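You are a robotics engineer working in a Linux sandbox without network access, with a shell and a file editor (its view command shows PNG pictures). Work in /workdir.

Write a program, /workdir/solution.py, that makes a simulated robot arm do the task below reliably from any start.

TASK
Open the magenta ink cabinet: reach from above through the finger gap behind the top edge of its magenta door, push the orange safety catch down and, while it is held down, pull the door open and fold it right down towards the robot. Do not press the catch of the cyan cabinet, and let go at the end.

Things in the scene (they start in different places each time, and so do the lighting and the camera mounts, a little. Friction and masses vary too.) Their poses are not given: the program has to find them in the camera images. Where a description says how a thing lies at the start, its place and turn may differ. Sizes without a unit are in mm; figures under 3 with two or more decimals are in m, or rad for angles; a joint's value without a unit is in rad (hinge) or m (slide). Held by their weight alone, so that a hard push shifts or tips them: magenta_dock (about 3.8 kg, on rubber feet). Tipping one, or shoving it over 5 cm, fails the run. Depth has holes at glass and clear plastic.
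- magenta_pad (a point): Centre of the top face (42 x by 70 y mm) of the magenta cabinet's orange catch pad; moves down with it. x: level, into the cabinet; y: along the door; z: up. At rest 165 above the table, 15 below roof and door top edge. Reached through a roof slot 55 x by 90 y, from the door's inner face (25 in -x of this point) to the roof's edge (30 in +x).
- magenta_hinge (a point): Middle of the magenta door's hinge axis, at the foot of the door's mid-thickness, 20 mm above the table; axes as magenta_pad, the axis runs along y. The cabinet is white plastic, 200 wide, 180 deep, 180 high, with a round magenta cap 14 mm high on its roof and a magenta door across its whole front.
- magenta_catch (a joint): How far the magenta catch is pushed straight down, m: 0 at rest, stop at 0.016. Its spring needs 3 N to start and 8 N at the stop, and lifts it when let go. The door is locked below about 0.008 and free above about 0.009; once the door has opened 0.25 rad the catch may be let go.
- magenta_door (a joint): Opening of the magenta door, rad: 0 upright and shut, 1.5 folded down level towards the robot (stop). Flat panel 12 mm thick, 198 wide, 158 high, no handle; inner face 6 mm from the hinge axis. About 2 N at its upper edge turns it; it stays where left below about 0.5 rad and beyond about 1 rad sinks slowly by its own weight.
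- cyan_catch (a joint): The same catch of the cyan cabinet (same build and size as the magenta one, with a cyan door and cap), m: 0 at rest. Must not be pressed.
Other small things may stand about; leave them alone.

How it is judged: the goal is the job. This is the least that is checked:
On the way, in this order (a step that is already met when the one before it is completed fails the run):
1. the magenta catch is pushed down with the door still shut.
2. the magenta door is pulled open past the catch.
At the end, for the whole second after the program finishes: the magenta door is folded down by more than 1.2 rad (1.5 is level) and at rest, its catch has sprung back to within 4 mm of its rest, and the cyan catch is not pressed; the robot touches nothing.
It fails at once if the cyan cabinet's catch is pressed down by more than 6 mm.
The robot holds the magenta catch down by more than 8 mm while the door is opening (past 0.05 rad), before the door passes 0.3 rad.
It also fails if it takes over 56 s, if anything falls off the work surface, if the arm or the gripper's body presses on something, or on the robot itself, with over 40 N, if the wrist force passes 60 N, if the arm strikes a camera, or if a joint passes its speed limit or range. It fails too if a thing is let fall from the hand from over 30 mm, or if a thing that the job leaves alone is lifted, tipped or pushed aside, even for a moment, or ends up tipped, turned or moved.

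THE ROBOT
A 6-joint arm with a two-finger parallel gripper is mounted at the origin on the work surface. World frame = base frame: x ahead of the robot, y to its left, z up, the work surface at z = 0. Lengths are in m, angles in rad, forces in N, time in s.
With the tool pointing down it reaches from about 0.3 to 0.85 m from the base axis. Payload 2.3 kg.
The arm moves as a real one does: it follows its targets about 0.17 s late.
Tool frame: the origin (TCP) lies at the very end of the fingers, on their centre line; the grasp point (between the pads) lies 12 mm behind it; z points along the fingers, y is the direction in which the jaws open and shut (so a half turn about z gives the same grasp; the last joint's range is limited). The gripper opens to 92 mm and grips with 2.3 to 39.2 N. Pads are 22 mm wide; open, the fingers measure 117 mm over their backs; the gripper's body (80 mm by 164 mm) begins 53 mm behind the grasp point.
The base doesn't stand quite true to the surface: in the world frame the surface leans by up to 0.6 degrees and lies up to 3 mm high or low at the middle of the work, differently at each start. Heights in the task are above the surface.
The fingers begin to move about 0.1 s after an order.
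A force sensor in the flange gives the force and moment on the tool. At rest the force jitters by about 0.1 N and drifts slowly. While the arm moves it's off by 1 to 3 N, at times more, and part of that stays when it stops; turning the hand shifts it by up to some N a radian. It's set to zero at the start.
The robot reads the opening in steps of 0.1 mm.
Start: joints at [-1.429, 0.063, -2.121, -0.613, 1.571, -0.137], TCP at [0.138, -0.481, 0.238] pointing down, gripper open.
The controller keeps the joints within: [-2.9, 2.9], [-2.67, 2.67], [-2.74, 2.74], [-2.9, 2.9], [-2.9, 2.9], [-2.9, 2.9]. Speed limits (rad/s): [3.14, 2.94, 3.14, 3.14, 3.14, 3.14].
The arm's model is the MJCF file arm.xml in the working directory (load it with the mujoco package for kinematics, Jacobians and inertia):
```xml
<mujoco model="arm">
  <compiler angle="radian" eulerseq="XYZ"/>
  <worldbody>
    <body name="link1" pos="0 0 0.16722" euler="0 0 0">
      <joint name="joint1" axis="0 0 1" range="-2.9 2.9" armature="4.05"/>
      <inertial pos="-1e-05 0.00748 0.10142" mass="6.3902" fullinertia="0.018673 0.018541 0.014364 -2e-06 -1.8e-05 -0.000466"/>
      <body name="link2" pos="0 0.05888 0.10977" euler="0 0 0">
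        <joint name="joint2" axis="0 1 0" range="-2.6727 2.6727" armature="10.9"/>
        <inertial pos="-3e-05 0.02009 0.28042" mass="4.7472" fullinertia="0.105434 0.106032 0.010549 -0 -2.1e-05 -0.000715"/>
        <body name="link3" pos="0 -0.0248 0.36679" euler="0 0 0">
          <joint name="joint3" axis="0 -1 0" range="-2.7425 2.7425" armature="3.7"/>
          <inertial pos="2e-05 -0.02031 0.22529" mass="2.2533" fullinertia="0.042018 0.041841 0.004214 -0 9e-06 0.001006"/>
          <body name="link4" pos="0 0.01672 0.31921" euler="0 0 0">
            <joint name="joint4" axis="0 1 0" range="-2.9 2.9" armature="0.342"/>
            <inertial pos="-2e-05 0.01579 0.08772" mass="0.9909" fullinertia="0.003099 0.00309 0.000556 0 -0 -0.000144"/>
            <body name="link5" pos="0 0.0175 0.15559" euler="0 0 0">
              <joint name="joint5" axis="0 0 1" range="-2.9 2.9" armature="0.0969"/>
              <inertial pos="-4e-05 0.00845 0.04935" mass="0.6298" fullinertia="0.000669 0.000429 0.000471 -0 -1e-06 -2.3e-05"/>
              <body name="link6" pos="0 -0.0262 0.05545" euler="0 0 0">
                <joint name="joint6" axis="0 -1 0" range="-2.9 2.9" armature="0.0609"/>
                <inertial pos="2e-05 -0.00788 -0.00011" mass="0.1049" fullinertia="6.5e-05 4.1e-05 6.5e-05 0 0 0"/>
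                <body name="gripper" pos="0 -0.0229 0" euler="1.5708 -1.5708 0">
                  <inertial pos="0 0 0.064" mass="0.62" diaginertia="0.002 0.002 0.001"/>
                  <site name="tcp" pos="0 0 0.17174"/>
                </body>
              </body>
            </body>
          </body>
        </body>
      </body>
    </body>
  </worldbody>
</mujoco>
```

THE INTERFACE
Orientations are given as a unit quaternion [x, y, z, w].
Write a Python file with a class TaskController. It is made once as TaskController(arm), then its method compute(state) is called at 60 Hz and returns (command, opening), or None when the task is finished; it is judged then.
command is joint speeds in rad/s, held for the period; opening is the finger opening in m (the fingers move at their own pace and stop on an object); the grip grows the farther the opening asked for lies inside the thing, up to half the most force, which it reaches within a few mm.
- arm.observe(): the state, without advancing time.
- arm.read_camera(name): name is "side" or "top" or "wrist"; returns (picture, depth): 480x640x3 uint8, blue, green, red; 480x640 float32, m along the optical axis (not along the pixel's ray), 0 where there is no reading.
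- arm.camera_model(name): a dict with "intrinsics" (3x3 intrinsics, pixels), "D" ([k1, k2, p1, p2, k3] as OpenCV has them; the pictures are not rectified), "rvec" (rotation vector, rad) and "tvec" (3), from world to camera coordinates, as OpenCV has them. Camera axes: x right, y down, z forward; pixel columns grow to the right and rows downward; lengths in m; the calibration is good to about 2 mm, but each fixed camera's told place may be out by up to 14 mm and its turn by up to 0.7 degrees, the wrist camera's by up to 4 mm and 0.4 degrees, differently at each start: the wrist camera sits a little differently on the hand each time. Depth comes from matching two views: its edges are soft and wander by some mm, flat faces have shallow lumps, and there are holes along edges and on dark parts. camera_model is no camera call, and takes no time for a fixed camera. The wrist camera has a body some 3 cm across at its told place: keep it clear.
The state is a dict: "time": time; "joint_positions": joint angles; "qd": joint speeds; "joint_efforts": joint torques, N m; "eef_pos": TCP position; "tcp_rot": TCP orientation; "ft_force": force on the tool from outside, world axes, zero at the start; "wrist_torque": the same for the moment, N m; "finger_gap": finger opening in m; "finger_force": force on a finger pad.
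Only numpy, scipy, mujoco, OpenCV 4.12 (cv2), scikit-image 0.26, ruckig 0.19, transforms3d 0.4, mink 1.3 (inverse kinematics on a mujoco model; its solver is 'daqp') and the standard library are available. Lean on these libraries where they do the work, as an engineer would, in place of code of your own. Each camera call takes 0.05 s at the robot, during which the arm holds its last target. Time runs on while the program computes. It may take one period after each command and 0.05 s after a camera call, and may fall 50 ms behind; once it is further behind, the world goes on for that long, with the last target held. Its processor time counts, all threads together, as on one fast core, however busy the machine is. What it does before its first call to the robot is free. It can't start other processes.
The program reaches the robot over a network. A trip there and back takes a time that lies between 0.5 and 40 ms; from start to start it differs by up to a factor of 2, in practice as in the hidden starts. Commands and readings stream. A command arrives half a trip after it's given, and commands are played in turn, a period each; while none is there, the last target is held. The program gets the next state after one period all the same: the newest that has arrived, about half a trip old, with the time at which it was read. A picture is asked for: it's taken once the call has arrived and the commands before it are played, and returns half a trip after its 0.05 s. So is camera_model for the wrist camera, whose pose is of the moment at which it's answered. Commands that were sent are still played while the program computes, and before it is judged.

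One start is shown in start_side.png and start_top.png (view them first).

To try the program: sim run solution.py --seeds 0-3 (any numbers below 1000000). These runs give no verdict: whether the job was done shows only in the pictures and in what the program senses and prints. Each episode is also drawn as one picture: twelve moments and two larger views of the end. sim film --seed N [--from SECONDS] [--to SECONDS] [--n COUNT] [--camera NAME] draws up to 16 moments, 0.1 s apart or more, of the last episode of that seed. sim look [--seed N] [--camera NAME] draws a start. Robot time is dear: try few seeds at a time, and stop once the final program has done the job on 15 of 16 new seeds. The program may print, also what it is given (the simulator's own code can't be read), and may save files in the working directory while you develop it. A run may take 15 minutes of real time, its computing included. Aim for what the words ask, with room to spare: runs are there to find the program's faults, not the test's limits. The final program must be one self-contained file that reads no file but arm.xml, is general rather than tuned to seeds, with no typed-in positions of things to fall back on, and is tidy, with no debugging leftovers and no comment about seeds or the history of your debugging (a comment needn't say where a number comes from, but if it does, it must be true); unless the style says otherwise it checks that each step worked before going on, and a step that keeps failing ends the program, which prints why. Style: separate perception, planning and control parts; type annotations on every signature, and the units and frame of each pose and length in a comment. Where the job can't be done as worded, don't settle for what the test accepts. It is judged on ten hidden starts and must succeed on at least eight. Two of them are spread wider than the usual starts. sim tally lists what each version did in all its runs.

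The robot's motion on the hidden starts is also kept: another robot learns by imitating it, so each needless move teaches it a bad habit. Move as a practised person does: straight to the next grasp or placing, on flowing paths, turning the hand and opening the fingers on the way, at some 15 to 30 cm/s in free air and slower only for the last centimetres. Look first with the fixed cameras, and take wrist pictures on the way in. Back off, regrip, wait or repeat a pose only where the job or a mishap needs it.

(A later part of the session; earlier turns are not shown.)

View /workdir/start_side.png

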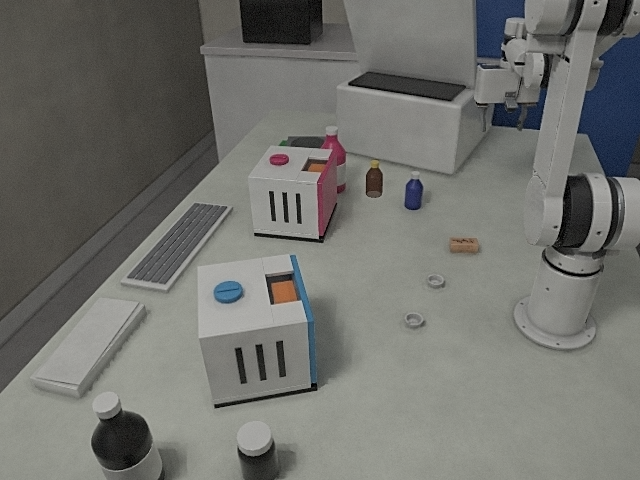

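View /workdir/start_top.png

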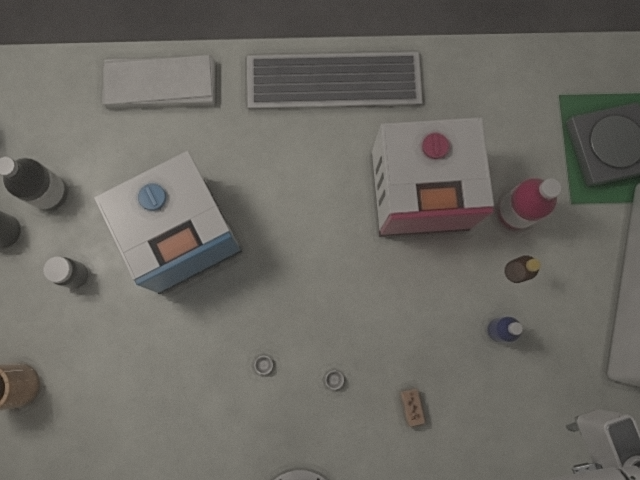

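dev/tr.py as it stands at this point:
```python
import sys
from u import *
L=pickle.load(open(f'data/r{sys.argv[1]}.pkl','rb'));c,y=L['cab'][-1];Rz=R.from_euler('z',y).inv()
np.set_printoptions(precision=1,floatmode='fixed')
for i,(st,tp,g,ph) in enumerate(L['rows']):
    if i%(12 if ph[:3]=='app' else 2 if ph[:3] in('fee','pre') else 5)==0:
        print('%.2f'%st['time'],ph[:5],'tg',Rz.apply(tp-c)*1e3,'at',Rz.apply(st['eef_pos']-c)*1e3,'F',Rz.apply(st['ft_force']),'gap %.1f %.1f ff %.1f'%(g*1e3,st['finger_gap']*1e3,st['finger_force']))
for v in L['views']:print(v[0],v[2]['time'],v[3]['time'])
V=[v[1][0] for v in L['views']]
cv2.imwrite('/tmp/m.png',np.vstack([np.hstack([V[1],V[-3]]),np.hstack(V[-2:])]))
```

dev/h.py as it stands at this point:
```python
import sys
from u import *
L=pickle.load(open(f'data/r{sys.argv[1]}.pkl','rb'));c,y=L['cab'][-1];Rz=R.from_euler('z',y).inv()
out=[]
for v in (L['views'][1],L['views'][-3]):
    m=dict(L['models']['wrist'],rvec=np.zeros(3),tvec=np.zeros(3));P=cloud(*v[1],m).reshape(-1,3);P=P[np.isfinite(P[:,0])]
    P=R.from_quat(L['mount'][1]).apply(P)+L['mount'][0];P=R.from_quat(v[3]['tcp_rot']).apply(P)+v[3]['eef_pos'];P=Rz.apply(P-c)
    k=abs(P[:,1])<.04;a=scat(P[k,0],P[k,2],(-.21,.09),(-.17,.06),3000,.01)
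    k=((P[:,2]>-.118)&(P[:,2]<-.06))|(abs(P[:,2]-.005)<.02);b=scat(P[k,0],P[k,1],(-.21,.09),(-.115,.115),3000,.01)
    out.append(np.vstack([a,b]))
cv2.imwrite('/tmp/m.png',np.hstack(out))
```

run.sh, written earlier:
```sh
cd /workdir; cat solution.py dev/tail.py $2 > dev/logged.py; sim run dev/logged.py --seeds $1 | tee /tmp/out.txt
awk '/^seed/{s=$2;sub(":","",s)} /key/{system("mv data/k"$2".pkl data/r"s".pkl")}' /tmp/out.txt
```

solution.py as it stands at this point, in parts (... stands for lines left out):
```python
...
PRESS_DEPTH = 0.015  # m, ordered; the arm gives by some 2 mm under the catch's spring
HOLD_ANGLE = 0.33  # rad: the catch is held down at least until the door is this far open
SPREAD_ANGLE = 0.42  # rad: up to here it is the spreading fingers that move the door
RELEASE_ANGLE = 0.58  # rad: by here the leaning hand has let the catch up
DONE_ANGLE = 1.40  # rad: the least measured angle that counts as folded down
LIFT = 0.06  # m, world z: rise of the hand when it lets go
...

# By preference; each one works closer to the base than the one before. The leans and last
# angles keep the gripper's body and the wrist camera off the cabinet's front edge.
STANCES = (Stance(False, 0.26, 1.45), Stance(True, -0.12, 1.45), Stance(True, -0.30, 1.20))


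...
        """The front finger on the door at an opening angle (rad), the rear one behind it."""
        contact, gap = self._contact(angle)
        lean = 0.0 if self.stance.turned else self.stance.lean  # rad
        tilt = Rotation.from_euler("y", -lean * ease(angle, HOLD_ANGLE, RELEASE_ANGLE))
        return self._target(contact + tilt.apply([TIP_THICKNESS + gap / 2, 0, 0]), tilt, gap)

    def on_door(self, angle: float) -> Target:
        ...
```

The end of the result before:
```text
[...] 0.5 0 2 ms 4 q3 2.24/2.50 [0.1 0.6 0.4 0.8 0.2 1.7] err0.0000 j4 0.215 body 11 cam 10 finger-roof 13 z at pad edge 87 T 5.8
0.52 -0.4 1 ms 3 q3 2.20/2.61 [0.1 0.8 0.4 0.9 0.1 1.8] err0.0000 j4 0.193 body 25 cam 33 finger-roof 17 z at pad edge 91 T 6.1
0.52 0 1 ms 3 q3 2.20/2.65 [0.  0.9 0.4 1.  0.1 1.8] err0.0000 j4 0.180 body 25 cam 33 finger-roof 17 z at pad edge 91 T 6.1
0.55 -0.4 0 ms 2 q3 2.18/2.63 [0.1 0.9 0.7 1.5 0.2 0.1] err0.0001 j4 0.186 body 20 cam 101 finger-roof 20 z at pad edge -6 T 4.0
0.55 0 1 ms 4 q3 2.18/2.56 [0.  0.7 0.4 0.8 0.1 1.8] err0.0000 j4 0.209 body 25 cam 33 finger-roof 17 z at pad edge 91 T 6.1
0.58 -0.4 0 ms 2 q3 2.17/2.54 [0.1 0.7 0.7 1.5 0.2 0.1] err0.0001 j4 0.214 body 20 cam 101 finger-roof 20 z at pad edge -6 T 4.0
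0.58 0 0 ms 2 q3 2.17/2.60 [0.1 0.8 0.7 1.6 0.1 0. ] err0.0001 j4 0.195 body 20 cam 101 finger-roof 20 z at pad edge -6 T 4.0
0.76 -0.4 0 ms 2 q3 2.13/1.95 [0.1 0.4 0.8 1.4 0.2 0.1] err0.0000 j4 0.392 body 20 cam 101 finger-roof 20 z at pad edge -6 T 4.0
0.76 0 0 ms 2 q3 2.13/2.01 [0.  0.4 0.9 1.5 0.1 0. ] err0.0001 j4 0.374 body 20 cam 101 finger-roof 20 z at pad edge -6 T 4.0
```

```bash
cd /workdir; python - <<'E'
s=open('solution.py').read()
def rep(a,b):
    global s
    assert a in s,a
    s=s.replace(a,b)
rep("Stance(False, 0.26, 1.45), Stance(True, -0.12, 1.45), Stance(True, -0.30, 1.20)","Stance(False, 0.35, 1.45), Stance(True, -0.17, 1.45), Stance(True, -0.24, 1.20)")
rep('''        tilt = Rotation.from_euler("y", -lean * ease(angle, HOLD_ANGLE, RELEASE_ANGLE))
''','''        # The full lean lifts the rear finger off the pad; less is needed below the roof.
        lean *= ease(angle, HOLD_ANGLE, RELEASE_ANGLE) - 0.5 * ease(angle, 0.65, 1.5)
        tilt = Rotation.from_euler("y", -lean)
''')
rep("RELEASE_ANGLE = 0.58","RELEASE_ANGLE = 0.62")
open('solution.py','w').write(s)
E
python dev/off2.py; bash dev/run.sh 1; bash dev/run.sh 111;  python dev/tr.py 1 | tail -n +12; python dev/tr.py 111 | tail -n +35
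```

```text
0.42 -0.4 2 ms 4 q3 2.48/2.71 [0.1 0.9 0.4 1.1 0.2 1.8] err0.0090 j4 0.131 body 16 cam 16 finger-roof 15 z at pad edge 92 T 5.8
0.42 0 2 ms 3 q3 2.48/2.71 [0.1 0.9 0.4 0.9 0.1 1.7] err0.0129 j4 0.123 body 16 cam 16 finger-roof 15 z at pad edge 92 T 5.8
0.44 -0.4 2 ms 3 q3 2.42/2.71 [0.1 0.8 0.4 1.1 0.2 1.8] err0.0000 j4 0.150 body 16 cam 16 finger-roof 15 z at pad edge 92 T 5.8
0.44 0 2 ms 3 q3 2.42/2.71 [0.1 0.9 0.4 1.1 0.1 1.7] err0.0039 j4 0.141 body 16 cam 16 finger-roof 15 z at pad edge 92 T 5.8
0.46 -0.4 2 ms 4 q3 2.36/2.65 [0.1 0.7 0.4 1.  0.2 1.8] err0.0000 j4 0.170 body 16 cam 16 finger-roof 15 z at pad edge 92 T 5.8
0.46 0 2 ms 3 q3 2.36/2.68 [0.1 0.8 0.4 1.  0.1 1.7] err0.0000 j4 0.161 body 16 cam 16 finger-roof 15 z at pad edge 92 T 5.8
0.48 -0.4 2 ms 4 q3 2.30/2.59 [0.1 0.7 0.4 0.9 0.2 1.8] err0.0000 j4 0.189 body 16 cam 16 finger-roof 15 z at pad edge 92 T 5.8
0.48 0 2 ms 4 q3 2.30/2.62 [0.1 0.7 0.4 0.9 0.1 1.7] err0.0000 j4 0.180 body 16 cam 16 finger-roof 15 z at pad edge 92 T 5.8
0.5 -0.4 1 ms 3 q3 2.24/2.64 [0.1 0.8 0.4 0.9 0.1 1.8] err0.0000 j4 0.184 body 22 cam 25 finger-roof 17 z at pad edge 95 T 6.1
0.5 0 2 ms 4 q3 2.24/2.56 [0.1 0.6 0.4 0.8 0.1 1.8] err0.0000 j4 0.200 body 16 cam 16 finger-roof 15 z at pad edge 92 T 5.8
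0.52 -0.4 1 ms 3 q3 2.20/2.57 [0.1 0.7 0.4 0.9 0.1 1.8] err0.0000 j4 0.204 body 22 cam 25 finger-roof 17 z at pad edge 95 T 6.1
0.52 0 1 ms 3 q3 2.20/2.61 [0.  0.8 0.4 0.9 0.1 1.8] err0.0000 j4 0.192 body 22 cam 25 finger-roof 17 z at pad edge 95 T 6.1
0.55 -0.4 0 ms 3 q3 2.18/2.59 [0.2 0.8 0.7 1.8 0.3 0.1] err0.0001 j4 0.198 body 21 cam 88 finger-roof 20 z at pad edge 3 T 4.0
0.55 0 0 ms 2 q3 2.18/2.65 [0.1 0.9 0.8 1.9 0.1 0.1] err0.0001 j4 0.181 body 21 cam 88 finger-roof 20 z at pad edge 3 T 4.0
0.58 -0.4 0 ms 3 q3 2.17/2.50 [0.2 0.7 0.7 1.7 0.3 0.1] err0.0001 j4 0.227 body 21 cam 88 finger-roof 20 z at pad edge 3 T 4.0
0.58 0 0 ms 3 q3 2.17/2.55 [0.1 0.8 0.8 1.8 0.1 0. ] err0.0001 j4 0.210 body 21 cam 88 finger-roof 20 z at pad edge 3 T 4.0
0.76 -0.4 0 ms 2 q3 2.13/1.90 [0.1 0.4 0.9 1.6 0.3 0.1] err0.0001 j4 0.405 body 21 cam 88 finger-roof 20 z at pad edge 3 T 4.0
0.76 0 0 ms 2 q3 2.13/1.95 [0.  0.4 0.9 1.7 0.1 0. ] err0.0001 j4 0.389 body 21 cam 88 finger-roof 20 z at pad edge 3 T 4.0
seed 1: ran (10.19 s)
  peaks (forces smoothed over 0.04 s; joint_speed as a share of its limit): {'wrist_N': 10.01, 'joint_speed': 0.26}
  printed:
    t0.00 cab [ 0.6129 -0.2577  0.165 ] 0.436
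    t2.53 cab [ 0.6249 -0.2753  0.1637] 0.418
    t3.99 cab [ 0.6249 -0.2753  0.1643] 0.418
    Done: the door rests at 1.48 rad.
    key 6831
seed 1 drawn, picture: /workdir/pics/film_8_1.png
1 run
seed 111: ran (12.24 s)
  peaks (forces smoothed over 0.04 s; joint_speed as a share of its limit): {'wrist_N': 9.65, 'joint_speed': 0.54}
  printed:
    t0.00 cab [0.4831 0.0336 0.165 ] 0.293
    t2.88 cab [0.4788 0.0437 0.1664] 0.284
    t4.28 cab [0.4788 0.0437 0.1673] 0.284
    Done: the door rests at 1.49 rad.
    key 48971
seed 111 drawn, picture: /workdir/pics/film_9_111.png
1 run
2.25 appro tg [-12.0  20.8 110.0] at [-51.5  19.9 132.8] F [ 2.4  0.4 -0.4] gap 0.0 0.5 ff 0.0
2.45 appro tg [-1.5 21.1 82.0] at [ -9.7  20.8 108.7] F [ 0.9 -0.5  0.7] gap 0.0 0.4 ff 0.0
2.61 enter tg [-1.4 20.9 72.8] at [-0.9 21.5 86.3] F [1.1 0.8 0.9] gap 0.0 0.4 ff 0.0
2.69 enter tg [-1.0 18.9 65.6] at [-0.9 21.9 79.0] F [0.8 0.2 0.3] gap 0.0 0.4 ff 0.0
2.77 enter tg [-0.3 15.3 59.1] at [-0.3 21.1 75.2] F [0.4 0.8 1.2] gap 0.0 0.4 ff 0.0
2.86 enter tg [ 0.5 11.0 53.1] at [ 0.4 19.0 69.9] F [1.4 0.7 0.1] gap 0.0 0.4 ff 0.0
2.94 enter tg [ 1.2  6.9 46.9] at [ 0.4 15.9 61.8] F [0.1 0.7 1.0] gap 0.0 0.4 ff 0.0
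3.02 enter tg [ 1.8  3.6 40.2] at [ 0.4 12.2 53.3] F [ 0.9 -0.1  0.4] gap 0.0 0.4 ff 0.0
3.11 enter tg [ 2.2  1.5 33.0] at [ 1.1  7.7 46.5] F [ 0.9 -0.2 -0.1] gap 0.0 0.4 ff 0.0
3.19 enter tg [ 2.4  0.5 25.7] at [ 1.9  3.9 40.4] F [ 1.1 -0.0 -0.4] gap 0.0 0.4 ff 0.0
3.27 enter tg [ 2.5  0.1 18.3] at [ 2.6  1.3 34.2] F [1.3 0.4 0.0] gap 0.0 0.4 ff 0.0
3.36 enter tg [ 2.5  0.0 12.3] at [ 3.1 -0.2 27.6] F [-0.0  0.8  0.3] gap 0.0 0.4 ff 0.0
3.44 enter tg [2.5 0.0 9.0] at [ 2.9 -0.3 19.9] F [ 0.8 -0.2  1.4] gap 0.0 0.4 ff 0.0
3.48 feeli tg [2.5 0.0 8.0] at [ 2.7 -0.1 16.9] F [1.4 0.3 0.2] gap 0.0 0.4 ff 0.0
3.51 feeli tg [2.5 0.0 7.0] at [ 2.5  0.1 14.2] F [0.3 0.9 0.1] gap 0.0 0.4 ff 0.0
3.54 feeli tg [2.5 0.0 6.0] at [ 2.4  0.3 12.0] F [ 0.2  0.6 -0.9] gap 0.0 0.4 ff 0.0
3.58 feeli tg [2.5 0.0 5.0] at [ 2.3  0.4 10.3] F [ 0.9  0.3 -0.2] gap 0.0 0.4 ff 0.0
3.61 feeli tg [2.5 0.0 4.0] at [2.4 0.3 9.0] F [ 1.0  0.5 -0.5] gap 0.0 0.4 ff 0.0
3.64 feeli tg [2.5 0.0 3.0] at [2.5 0.2 8.1] F [ 1.2  0.0 -0.5] gap 0.0 0.4 ff 0.0
3.67 feeli tg [2.5 0.0 2.0] at [ 2.6 -0.0  7.5] F [0.5 0.4 0.0] gap 0.0 0.4 ff 0.0
3.71 feeli tg [2.5 0.0 1.0] at [ 2.7 -0.2  6.8] F [ 0.9  0.5 -0.1] gap 0.0 0.4 ff 0.0
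3.74 feeli tg [2.5 0.0 0.0] at [ 2.8 -0.3  6.2] F [1.3 0.5 0.3] gap 0.0 0.4 ff 0.0
3.77 feeli tg [ 2.5  0.0 -1.0] at [ 2.9 -0.4  5.4] F [1.1 0.8 0.2] gap 0.0 0.4 ff 0.0
3.81 feeli tg [ 2.5  0.0 -2.0] at [ 2.9 -0.4  4.5] F [0.7 0.6 0.2] gap 0.0 0.4 ff 0.0
3.84 feeli tg [ 2.5  0.0 -3.0] at [ 2.9 -0.4  3.5] F [0.7 0.7 0.2] gap 0.0 0.4 ff 0.0
3.88 feeli tg [ 2.5  0.0 -4.0] at [ 2.8 -0.4  2.4] F [0.7 0.8 0.1] gap 0.0 0.4 ff 0.0
3.91 feeli tg [ 2.5  0.0 -5.0] at [ 2.8 -0.3  1.2] F [0.2 0.7 0.6] gap 0.0 0.4 ff 0.0
3.94 feeli tg [ 2.5  0.0 -6.0] at [ 2.7 -0.3  0.0] F [ 0.5  0.3 -0.3] gap 0.0 0.4 ff 0.0
3.98 feeli tg [ 2.5  0.0 -7.0] at [ 2.8 -0.3 -1.0] F [-0.2  1.6  3.0] gap 0.0 0.4 ff 1.5
4.01 press tg [ 2.5  0.0 -7.9] at [ 2.8 -0.4 -1.9] F [-0.6  2.6  3.1] gap 0.0 0.5 ff 1.6
4.04 press tg [ 2.5  0.0 -8.9] at [ 2.8 -0.4 -2.8] F [-0.6  3.0  3.9] gap 0.0 0.5 ff 1.8
4.08 press tg [ 2.5  0.0 -9.9] at [ 2.8 -0.4 -3.8] F [-0.6  2.9  3.9] gap 0.0 0.5 ff 1.9
4.11 press tg [  2.5   0.0 -10.9] at [ 2.8 -0.4 -4.7] F [-0.2  2.6  4.2] gap 0.0 0.5 ff 2.1
4.14 press tg [  2.5   0.0 -11.9] at [ 2.8 -0.4 -5.7] F [-0.6  2.9  5.1] gap 0.0 0.5 ff 2.2
4.17 press tg [  2.5   0.0 -12.9] at [ 2.8 -0.4 -6.7] F [-0.9  2.6  5.3] gap 0.0 0.5 ff 2.4
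4.21 press tg [  2.5   0.0 -13.8] at [ 2.8 -0.4 -7.7] F [-1.0  2.3  5.3] gap 0.0 0.5 ff 2.5
4.24 press tg [  2.5   0.0 -14.5] at [ 2.8 -0.4 -8.8] F [-1.1  2.8  5.6] gap 0.0 0.5 ff 2.7
4.28 press tg [  2.5   0.0 -14.9] at [ 2.8 -0.4 -9.8] F [-1.0  2.9  6.1] gap 0.0 0.5 ff 2.9
4.31 press tg [  2.5   0.0 -15.0] at [  2.8  -0.4 -10.8] F [-1.1  2.8  6.2] gap 0.0 0.5 ff 3.0
4.36 drawi tg [  2.5   0.0 -15.0] at [  2.8  -0.4 -12.1] F [-1.3  3.2  7.0] gap 0.0 0.5 ff 3.2
4.44 drawi tg [  2.2   0.0 -15.0] at [  2.8  -0.4 -13.7] F [-1.7  2.7  7.2] gap 0.5 0.5 ff 3.4
4.53 drawi tg [  1.3   0.0 -15.0] at [  2.8  -0.4 -14.1] F [-1.5  3.2  7.2] gap 2.4 0.5 ff 3.5
4.61 drawi tg [ -0.5   0.0 -15.0] at [  2.9  -0.4 -14.1] F [1.1 3.1 7.3] gap 6.0 0.9 ff 3.5
4.69 drawi tg [ -2.8  -0.0 -15.0] at [  3.3  -0.3 -13.9] F [7.7 1.1 6.9] gap 10.7 3.1 ff 3.5
4.78 drawi tg [ -5.3   0.0 -15.0] at [  2.3  -0.5 -13.4] F [7.2 0.7 7.3] gap 15.6 6.6 ff 3.4
4.86 drawi tg [ -7.7  -0.0 -15.0] at [  0.2  -0.5 -13.3] F [7.3 0.4 7.1] gap 20.5 11.3 ff 3.4
4.94 drawi tg [-10.2   0.0 -15.0] at [ -2.3  -0.5 -13.3] F [7.2 0.1 6.9] gap 25.4 16.1 ff 3.4
5.03 drawi tg [-12.6  -0.0 -15.0] at [ -4.8  -0.5 -13.3] F [7.1 0.2 6.9] gap 30.2 21.0 ff 3.4
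5.11 drawi tg [-15.1  -0.0 -15.0] at [ -7.1  -0.5 -13.2] F [9.5 0.2 6.7] gap 35.1 25.9 ff 3.9
5.19 drawi tg [-17.5   0.0 -15.0] at [ -9.6  -0.5 -13.1] F [6.9 0.7 7.9] gap 40.1 30.8 ff 4.0
5.28 drawi tg [-20.0  -0.0 -15.0] at [-12.0  -0.6 -13.1] F [ 7.8 -0.0  6.2] gap 45.0 35.8 ff 4.1
5.36 drawi tg [-22.5  -0.0 -15.0] at [-14.5  -0.5 -13.3] F [ 7.7 -0.9  5.4] gap 50.1 40.7 ff 4.1
5.44 drawi tg [-25.1  -0.0 -15.0] at [-17.1  -0.5 -13.4] F [ 8.0 -0.7  5.6] gap 55.2 45.7 ff 4.0
5.53 drawi tg [-27.7   0.0 -15.0] at [-19.6  -0.6 -13.4] F [ 8.2 -0.5  6.0] gap 60.4 50.8 ff 4.0
5.61 foldi tg [-30.4   0.0 -15.0] at [-22.1  -0.6 -13.3] F [7.6 0.1 5.6] gap 65.6 55.9 ff 3.9
5.69 foldi tg [-33.3  -0.0 -14.2] at [-24.7  -0.6 -13.3] F [ 7.5 -0.2  5.6] gap 70.6 61.1 ff 3.9
5.78 foldi tg [-36.7   0.0 -12.7] at [-27.1  -0.7 -12.9] F [5.5 1.4 5.6] gap 74.7 66.3 ff 3.7
5.86 foldi tg [-41.0   0.0 -11.1] at [-29.5  -0.8 -12.1] F [5.5 0.8 5.2] gap 76.9 71.1 ff 3.4
5.94 foldi tg [-45.9   0.0  -9.9] at [-32.4  -0.8 -10.5] F [7.0 0.3 3.9] gap 77.7 74.9 ff 2.9
6.03 foldi tg [-51.2  -0.0  -9.2] at [-37.2  -0.6  -9.4] F [ 6.1 -0.8  3.6] gap 77.9 76.9 ff 2.4
6.11 foldi tg [-56.4  -0.0  -9.4] at [-43.1  -0.5  -8.9] F [4.4 0.2 3.6] gap 78.0 77.6 ff 2.0
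6.19 foldi tg [-61.4  -0.0 -10.6] at [-50.1  -0.3  -9.8] F [1.1 0.7 1.7] gap 78.0 77.9 ff 0.6
6.28 foldi tg [-65.8  -0.0 -13.2] at [-56.3   0.1 -10.8] F [ 0.6 -0.6  1.2] gap 78.0 77.9 ff 0.5
6.36 foldi tg [-70.5   0.0 -16.5] at [-61.9   0.2 -12.4] F [ 0.5 -0.1  0.4] gap 78.0 77.9 ff 0.4
6.44 foldi tg [-76.2   0.0 -21.1] at [-66.4   0.1 -14.5] F [1.0 0.6 0.6] gap 78.0 77.9 ff 0.3
6.53 foldi tg [-82.8   0.0 -27.4] at [-70.3  -0.2 -16.7] F [0.9 0.6 1.0] gap 78.0 77.9 ff 0.4
6.61 foldi tg [-89.7   0.0 -35.2] at [-75.2  -0.3 -20.4] F [0.2 1.5 1.3] gap 78.0 77.9 ff 0.5
6.69 foldi tg [-96.3  -0.0 -43.9] at [-81.7  -0.4 -26.4] F [-1.1  0.6  3.4] gap 78.0 77.9 ff 0.6
6.78 foldi tg [-102.2    0.0  -53.3] at [-88.8  -0.4 -34.2] F [-0.7  1.2  2.1] gap 78.0 77.9 ff 0.6
6.86 foldi tg [-107.5    0.0  -63.2] at [-95.6  -0.5 -43.0] F [0.3 0.9 2.2] gap 78.0 77.9 ff 0.6
6.94 foldi tg [-112.2   -0.0  -73.4] at [-101.5   -0.5  -52.5] F [-0.7  0.9  2.7] gap 78.0 77.9 ff 0.5
7.03 foldi tg [-116.1    0.0  -83.7] at [-106.8   -0.4  -62.3] F [-0.7  0.1  2.3] gap 78.0 78.0 ff 0.5
7.11 foldi tg [-119.0    0.0  -93.2] at [-111.5   -0.4  -72.5] F [-0.2  1.7  2.5] gap 78.0 78.0 ff 0.5
7.19 foldi tg [-121.1    0.0 -100.9] at [-115.6   -0.4  -82.8] F [0.3 0.6 1.0] gap 78.0 77.9 ff 0.4
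7.28 foldi tg [-122.4    0.0 -106.8] at [-119.0   -0.3  -92.6] F [ 0.5 -1.3  0.5] gap 78.0 77.9 ff 0.3
7.36 foldi tg [-123.1   -0.0 -111.0] at [-121.4    0.2 -100.9] F [-1.0  0.2  1.4] gap 78.0 77.9 ff 0.2
7.44 foldi tg [-123.6   -0.0 -113.3] at [-122.8    0.7 -107.2] F [0.0 0.7 0.9] gap 78.0 78.0 ff 0.0
7.53 foldi tg [-123.7   -0.0 -114.1] at [-123.6    0.9 -111.3] F [-0.4  0.3  0.3] gap 78.0 78.0 ff 0.0
7.61 foldi tg [-123.7   -0.0 -114.1] at [-123.8    0.6 -113.4] F [0.2 0.5 0.2] gap 78.0 78.0 ff 0.0
7.69 foldi tg [-123.7   -0.0 -112.8] at [-123.7    0.1 -113.7] F [0.2 0.1 0.4] gap 78.0 78.0 ff 0.0
7.78 foldi tg [-123.7   -0.0 -108.0] at [-123.7   -0.1 -113.5] F [0.5 0.3 0.7] gap 78.0 78.0 ff 0.0
7.86 foldi tg [-123.7   -0.0  -99.0] at [-123.6   -0.3 -112.3] F [ 0.1  0.4 -0.1] gap 78.0 78.0 ff 0.0
7.94 foldi tg [-123.7   -0.0  -86.7] at [-123.7   -0.1 -108.3] F [ 0.5 -0.2  0.4] gap 78.0 78.0 ff 0.0
8.03 foldi tg [-123.7   -0.0  -73.9] at [-123.5   -0.4  -99.3] F [ 0.2  1.7 -0.2] gap 78.0 78.0 ff 0.0
8.11 foldi tg [-123.7   -0.0  -63.4] at [-123.3   -0.9  -86.7] F [0.3 0.6 0.1] gap 78.0 78.0 ff 0.0
8.19 foldi tg [-123.7   -0.0  -56.8] at [-123.2   -1.1  -73.5] F [ 0.6  1.4 -0.7] gap 78.0 78.0 ff 0.0
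8.28 foldi tg [-123.7   -0.0  -54.4] at [-123.2   -1.1  -62.3] F [-0.5  0.6  0.5] gap 78.0 78.0 ff 0.0
8.36 foldi tg [-123.7   -0.0  -54.1] at [-123.1   -1.3  -55.0] F [-0.4  0.3  0.3] gap 78.0 78.0 ff 0.0
8.44 foldi tg [-123.7   -0.0  -54.1] at [-123.2   -1.1  -52.8] F [ 0.0  0.6 -0.1] gap 78.0 78.0 ff 0.0
8.53 foldi tg [-123.7   -0.0  -54.1] at [-123.5   -0.4  -53.7] F [ 0.1  0.5 -0.1] gap 78.0 78.0 ff 0.0
8.66 foldi tg [-123.7   -0.0  -54.1] at [-123.7    0.0  -54.7] F [-0.1  0.4  0.1] gap 78.0 78.0 ff 0.0
8.74 foldi tg [-123.7   -0.0  -54.1] at [-123.7    0.1  -54.8] F [0.1 0.2 0.3] gap 78.0 78.0 ff 0.0
top 0.0 0.05
wrist 2.5333 2.5917
wrist 8.525 8.575
wrist 8.7417 8.7917
top 8.7917 8.8417
side 8.8417 8.8917
4.08 feeli tg [ 2.5  0.0 -1.9] at [ 3.6 -0.3  5.0] F [ 0.1 -0.2  0.4] gap 0.0 0.4 ff 0.0
4.11 feeli tg [ 2.5  0.0 -2.9] at [ 3.5 -0.3  4.0] F [0.2 0.0 0.4] gap 0.0 0.4 ff 0.0
4.14 feeli tg [ 2.5  0.0 -3.9] at [ 3.5 -0.3  2.9] F [-0.2 -0.2 -0.2] gap 0.0 0.4 ff 0.0
4.17 feeli tg [ 2.5  0.0 -4.9] at [ 3.4 -0.3  1.8] F [ 0.0  0.2 -0.0] gap 0.0 0.4 ff 0.0
4.21 feeli tg [ 2.5  0.0 -5.9] at [ 3.3 -0.3  0.6] F [-0.7  0.1  0.1] gap 0.0 0.4 ff 0.0
4.24 feeli tg [ 2.5  0.0 -6.9] at [ 3.3 -0.2 -0.5] F [-0.7  0.2  2.6] gap 0.0 0.4 ff 1.4
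4.28 press tg [ 2.5  0.0 -7.9] at [ 3.4 -0.3 -1.5] F [-1.5  0.8  3.4] gap 0.0 0.5 ff 1.6
4.31 press tg [ 2.5  0.0 -8.9] at [ 3.4 -0.3 -2.5] F [-2.2  0.8  4.6] gap 0.0 0.5 ff 1.7
4.34 press tg [ 2.5  0.0 -9.9] at [ 3.4 -0.3 -3.5] F [-2.6  0.1  4.4] gap 0.0 0.5 ff 1.9
4.38 press tg [  2.5   0.0 -10.9] at [ 3.4 -0.3 -4.5] F [-2.2 -0.0  4.7] gap 0.0 0.5 ff 2.0
4.41 press tg [  2.5   0.0 -11.9] at [ 3.4 -0.3 -5.5] F [-1.4  0.4  5.3] gap 0.0 0.5 ff 2.2
4.44 press tg [  2.5   0.0 -12.9] at [ 3.4 -0.3 -6.5] F [-1.9  1.1  5.5] gap 0.0 0.5 ff 2.3
4.47 press tg [  2.5   0.0 -13.8] at [ 3.4 -0.3 -7.5] F [-2.2  0.5  5.9] gap 0.0 0.5 ff 2.5
4.51 press tg [  2.5   0.0 -14.5] at [ 3.4 -0.3 -8.6] F [-2.3  0.9  5.9] gap 0.0 0.5 ff 2.7
4.54 press tg [  2.5   0.0 -14.9] at [ 3.4 -0.3 -9.6] F [-2.3  0.8  6.5] gap 0.0 0.5 ff 2.8
4.58 press tg [  2.5   0.0 -15.0] at [  3.5  -0.3 -10.6] F [-2.2  0.3  6.6] gap 0.0 0.5 ff 3.0
4.61 drawi tg [  2.5   0.0 -15.0] at [  3.4  -0.3 -11.5] F [-2.3  0.5  6.9] gap 0.0 0.5 ff 3.1
4.69 drawi tg [  2.3   0.0 -15.0] at [  3.4  -0.3 -13.4] F [-1.9 -0.2  7.3] gap 0.3 0.5 ff 3.4
4.78 drawi tg [  1.5   0.0 -15.0] at [  3.4  -0.3 -14.0] F [-2.0  0.1  7.0] gap 1.9 0.5 ff 3.5
4.86 drawi tg [ -0.1  -0.0 -15.0] at [  3.4  -0.3 -14.0] F [-0.8  0.3  7.4] gap 5.2 0.7 ff 3.5
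4.94 drawi tg [ -2.4  -0.0 -15.0] at [  3.7  -0.2 -13.4] F [ 6.4 -0.3  6.6] gap 9.7 2.4 ff 3.4
5.03 drawi tg [ -4.8  -0.0 -15.0] at [  3.3  -0.1 -12.6] F [ 6.8 -0.7  6.7] gap 14.6 5.8 ff 3.3
5.11 drawi tg [ -7.3   0.0 -15.0] at [  1.2   0.2 -12.6] F [ 6.0 -0.3  7.2] gap 19.5 10.3 ff 3.3
5.19 drawi tg [ -9.7   0.0 -15.0] at [ -1.4   0.3 -12.7] F [ 6.7 -0.8  6.6] gap 24.4 15.2 ff 3.3
5.28 drawi tg [-12.1   0.0 -15.0] at [ -3.9   0.3 -12.7] F [ 6.9 -0.5  6.8] gap 29.3 20.0 ff 3.3
5.36 drawi tg [-14.6   0.0 -15.0] at [ -6.1   0.3 -12.6] F [ 6.5 -0.2  6.5] gap 34.2 25.0 ff 3.8
5.44 drawi tg [-17.0   0.0 -15.0] at [ -8.6   0.3 -12.6] F [ 6.7 -0.1  6.4] gap 39.1 29.9 ff 4.0
5.53 drawi tg [-19.5   0.0 -15.0] at [-11.1   0.3 -12.6] F [ 7.0 -0.9  5.0] gap 44.0 34.8 ff 4.0
5.61 drawi tg [-22.0   0.0 -15.0] at [-13.5   0.3 -12.7] F [ 7.3 -0.2  5.5] gap 49.1 39.8 ff 4.0
5.69 drawi tg [-24.6   0.0 -15.0] at [-16.0   0.3 -12.7] F [ 7.2 -0.7  6.2] gap 54.2 44.7 ff 3.9
5.78 drawi tg [-27.2  -0.0 -15.0] at [-18.5   0.2 -12.7] F [ 7.1 -1.0  6.0] gap 59.4 49.8 ff 3.9
5.86 drawi tg [-29.9   0.0 -15.0] at [-21.1   0.2 -12.7] F [6.5 0.0 5.8] gap 64.6 54.9 ff 3.8
5.94 foldi tg [-32.7  -0.0 -15.1] at [-23.7   0.2 -12.6] F [ 6.5 -0.7  5.0] gap 69.6 60.1 ff 3.8
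6.03 foldi tg [-35.2  -0.0 -15.4] at [-26.3   0.2 -12.6] F [ 7.1 -0.3  5.9] gap 73.2 65.3 ff 3.7
6.11 foldi tg [-36.8  -0.0 -15.7] at [-28.8   0.1 -12.5] F [ 8.7 -0.1  6.3] gap 74.9 70.1 ff 3.6
6.19 foldi tg [-37.4   0.0 -15.9] at [-31.1   0.1 -12.5] F [ 8.3 -0.7  6.6] gap 75.3 73.2 ff 3.6
6.28 foldi tg [-37.4   0.0 -15.8] at [-32.8   0.2 -12.8] F [ 7.4 -0.5  6.3] gap 75.4 74.9 ff 3.6
6.36 foldi tg [-37.4   0.0 -12.1] at [-33.6   0.2 -13.0] F [ 7.3 -0.4  6.7] gap 75.4 75.3 ff 3.5
6.44 foldi tg [-37.4   0.0  -4.6] at [-33.9   0.2 -12.6] F [ 7.9 -0.9  6.1] gap 75.4 75.4 ff 3.5
6.53 foldi tg [-37.4   0.0   5.1] at [-35.5   0.6 -11.1] F [ 6.2 -1.9  4.7] gap 75.4 75.4 ff 3.1
6.61 foldi tg [-37.7  -0.0  15.4] at [-36.6   0.9  -5.5] F [ 3.6 -0.7  2.7] gap 75.4 75.4 ff 2.0
6.69 foldi tg [-38.4   0.0  24.6] at [-37.5   1.1   2.8] F [ 1.4 -1.1 -1.0] gap 75.4 75.4 ff 0.0
6.78 foldi tg [-39.5   0.0  31.0] at [-38.5   1.2  12.2] F [0.6 0.2 0.1] gap 75.4 75.4 ff 0.0
6.86 foldi tg [-40.9   0.0  33.0] at [-38.7   1.1  21.8] F [0.7 0.0 1.0] gap 75.4 75.4 ff 0.0
6.94 foldi tg [-42.6   0.0  33.0] at [-39.0   0.8  29.3] F [1.1 0.3 1.1] gap 75.4 75.4 ff 0.0
7.03 foldi tg [-44.5  -0.0  33.0] at [-40.1   0.7  32.6] F [0.7 0.4 0.2] gap 75.4 75.4 ff 0.0
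7.11 foldi tg [-46.5  -0.0  33.0] at [-42.3   0.8  32.4] F [ 1.1  1.4 -0.6] gap 75.4 75.4 ff 0.0
7.19 foldi tg [-48.6   0.0  33.0] at [-44.6   1.0  31.7] F [-0.2  0.8 -1.0] gap 75.4 75.4 ff 0.0
7.28 foldi tg [-50.7   0.0  33.0] at [-46.6   1.0  31.7] F [0.3 1.1 0.2] gap 75.4 75.4 ff 0.0
7.36 foldi tg [-52.7   0.0  33.0] at [-48.5   0.3  32.3] F [-0.0  1.7 -0.5] gap 75.4 75.4 ff 0.0
7.44 foldi tg [-54.6   0.0  33.0] at [-50.4  -0.1  32.6] F [-0.4  1.9  0.6] gap 75.4 75.4 ff 0.0
7.53 foldi tg [-56.3  -0.0  30.9] at [-52.3  -0.2  32.7] F [-0.8  1.9 -0.4] gap 75.4 75.4 ff 0.0
7.61 foldi tg [-57.8   0.0  24.3] at [-54.0  -0.2  32.6] F [-2.0  2.8  0.3] gap 75.4 75.4 ff 0.0
7.69 foldi tg [-58.9   0.0  14.8] at [-54.9  -0.4  31.0] F [-0.8  3.0  1.1] gap 75.4 75.4 ff 0.0
7.78 foldi tg [-59.6   0.0   4.1] at [-56.1  -0.4  25.6] F [-2.3  2.3  0.6] gap 75.4 75.4 ff 0.0
7.86 foldi tg [-59.9   0.0  -6.0] at [-56.8  -0.5  17.1] F [-0.9  3.1  1.4] gap 75.4 75.4 ff 0.0
7.94 foldi tg [-59.9   0.0 -13.8] at [-58.2  -0.2   6.2] F [-1.9  1.3  0.9] gap 75.4 75.4 ff 0.0
8.03 foldi tg [-59.9   0.0 -17.5] at [-59.4   0.1  -4.5] F [-2.8  2.3  0.3] gap 75.4 75.4 ff 0.0
8.11 foldi tg [-60.0  -0.0 -17.7] at [-60.4   0.4 -13.0] F [-2.5  2.3 -0.7] gap 75.4 75.4 ff 0.0
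8.19 foldi tg [-61.1   0.0 -17.7] at [-60.9   0.4 -17.5] F [-2.2  2.0  0.3] gap 75.4 75.4 ff 0.0
8.28 foldi tg [-63.9   0.0 -17.7] at [-60.2   0.0 -17.6] F [-2.1  2.3  0.3] gap 75.4 75.4 ff 0.0
8.36 foldi tg [-68.4   0.0 -18.0] at [-60.2  -0.0 -16.8] F [-2.0  2.3  0.1] gap 75.4 75.4 ff 0.0
8.44 foldi tg [-74.6  -0.0 -19.3] at [-62.6   0.2 -16.6] F [-1.9  3.3  0.5] gap 75.4 75.4 ff 0.0
8.53 foldi tg [-82.0   0.0 -22.2] at [-67.3   0.2 -17.2] F [-1.2  2.2 -0.4] gap 75.4 75.4 ff 0.0
8.61 foldi tg [-90.4  -0.0 -26.7] at [-73.2   0.1 -18.4] F [ 0.2  2.2 -1.0] gap 75.4 75.4 ff 0.6
8.69 foldi tg [-99.2   0.0 -32.2] at [-80.4  -0.1 -21.0] F [-0.0  2.6 -0.9] gap 75.4 75.4 ff 0.7
8.78 foldi tg [-107.7    0.0  -38.4] at [-88.6  -0.2 -25.2] F [0.1 2.7 0.6] gap 75.4 75.4 ff 0.7
8.86 foldi tg [-115.6   -0.0  -45.3] at [-97.3  -0.2 -30.6] F [-1.3  2.3  0.9] gap 75.4 75.4 ff 0.7
8.94 foldi tg [-123.0   -0.0  -52.7] at [-105.8   -0.3  -36.7] F [-2.1  2.1  1.7] gap 75.4 75.4 ff 0.7
9.03 foldi tg [-129.8    0.0  -60.6] at [-113.6   -0.4  -43.1] F [-1.6  2.8  1.2] gap 75.4 75.4 ff 0.6
9.11 foldi tg [-135.7   -0.0  -68.7] at [-120.9   -0.5  -50.1] F [-2.4  2.8  3.1] gap 75.4 75.4 ff 0.6
9.19 foldi tg [-140.4   -0.0  -75.9] at [-127.8   -0.5  -58.0] F [-2.4  1.8  1.9] gap 75.4 75.4 ff 0.6
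9.28 foldi tg [-143.8    0.0  -81.9] at [-134.1   -0.5  -66.2] F [-2.2  2.1  1.6] gap 75.4 75.4 ff 0.5
9.36 foldi tg [-146.1   -0.0  -86.5] at [-139.3   -0.2  -73.8] F [-2.2  1.8  0.1] gap 75.4 75.4 ff 0.3
9.44 foldi tg [-147.5   -0.0  -89.6] at [-143.2   -0.0  -80.3] F [-2.2  1.9  0.8] gap 75.4 75.4 ff 0.2
9.53 foldi tg [-148.2   -0.0  -91.1] at [-146.0    0.1  -85.3] F [-2.2  2.4 -0.2] gap 75.4 75.4 ff 0.1
9.61 foldi tg [-148.3    0.0  -91.4] at [-147.7    0.2  -88.7] F [-2.5  2.7  0.2] gap 75.4 75.4 ff 0.0
9.69 foldi tg [-148.3    0.0  -91.2] at [-148.1    0.1  -90.4] F [-2.4  2.6  0.2] gap 75.4 75.4 ff 0.0
9.78 foldi tg [-148.3    0.0  -88.7] at [-147.7   -0.2  -90.6] F [-1.8  3.0  0.9] gap 75.4 75.4 ff 0.0
9.86 foldi tg [-148.3    0.0  -82.2] at [-147.6   -0.3  -90.2] F [-1.7  2.3  0.6] gap 75.4 75.4 ff 0.0
9.94 foldi tg [-148.3    0.0  -71.6] at [-149.4    0.5  -89.0] F [-1.5  2.5 -0.7] gap 75.4 75.4 ff 0.0
10.03 foldi tg [-148.3    0.0  -58.8] at [-150.3    0.9  -83.7] F [-1.7  3.7 -0.5] gap 75.4 75.4 ff 0.0
10.11 foldi tg [-148.3    0.0  -46.6] at [-149.9    0.7  -73.6] F [-2.2  2.6 -0.0] gap 75.4 75.4 ff 0.0
10.19 foldi tg [-148.3    0.0  -37.5] at [-148.7    0.2  -60.6] F [-2.1  1.9  1.3] gap 75.4 75.4 ff 0.0
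10.28 foldi tg [-148.3    0.0  -32.7] at [-147.3   -0.5  -47.3] F [-1.9  2.7  0.5] gap 75.4 75.4 ff 0.0
10.36 foldi tg [-148.3    0.0  -31.4] at [-146.2   -0.9  -36.9] F [-2.0  3.1  0.8] gap 75.4 75.4 ff 0.0
10.44 foldi tg [-148.3    0.0  -31.4] at [-145.9   -1.1  -31.1] F [-2.7  3.2  0.3] gap 75.4 75.4 ff 0.0
10.53 foldi tg [-148.3    0.0  -31.4] at [-146.6   -0.7  -30.0] F [-1.7  2.9  0.2] gap 75.4 75.4 ff 0.0
10.66 foldi tg [-148.3    0.0  -31.4] at [-148.4    0.0  -31.8] F [-1.8  2.4 -0.4] gap 75.4 75.4 ff 0.0
10.74 foldi tg [-148.3    0.0  -31.4] at [-148.6    0.1  -32.1] F [-1.8  2.5 -0.1] gap 75.4 75.4 ff 0.0
top 0.0 0.05
wrist 2.8833 2.9417
wrist 10.575 10.625
wrist 10.7917 10.8417
top 10.8417 10.8917
side 10.8917 10.9417
```

View /workdir/pics/film_9_111.png

```bash
cd /workdir; cp $(sim film --seed 111 --from 5.5 --to 10 --n 12 | awk '{print $NF}' | tail -1) /tmp/z.png; python dev/h.py 111
```

View /tmp/z.png

View /tmp/m.png

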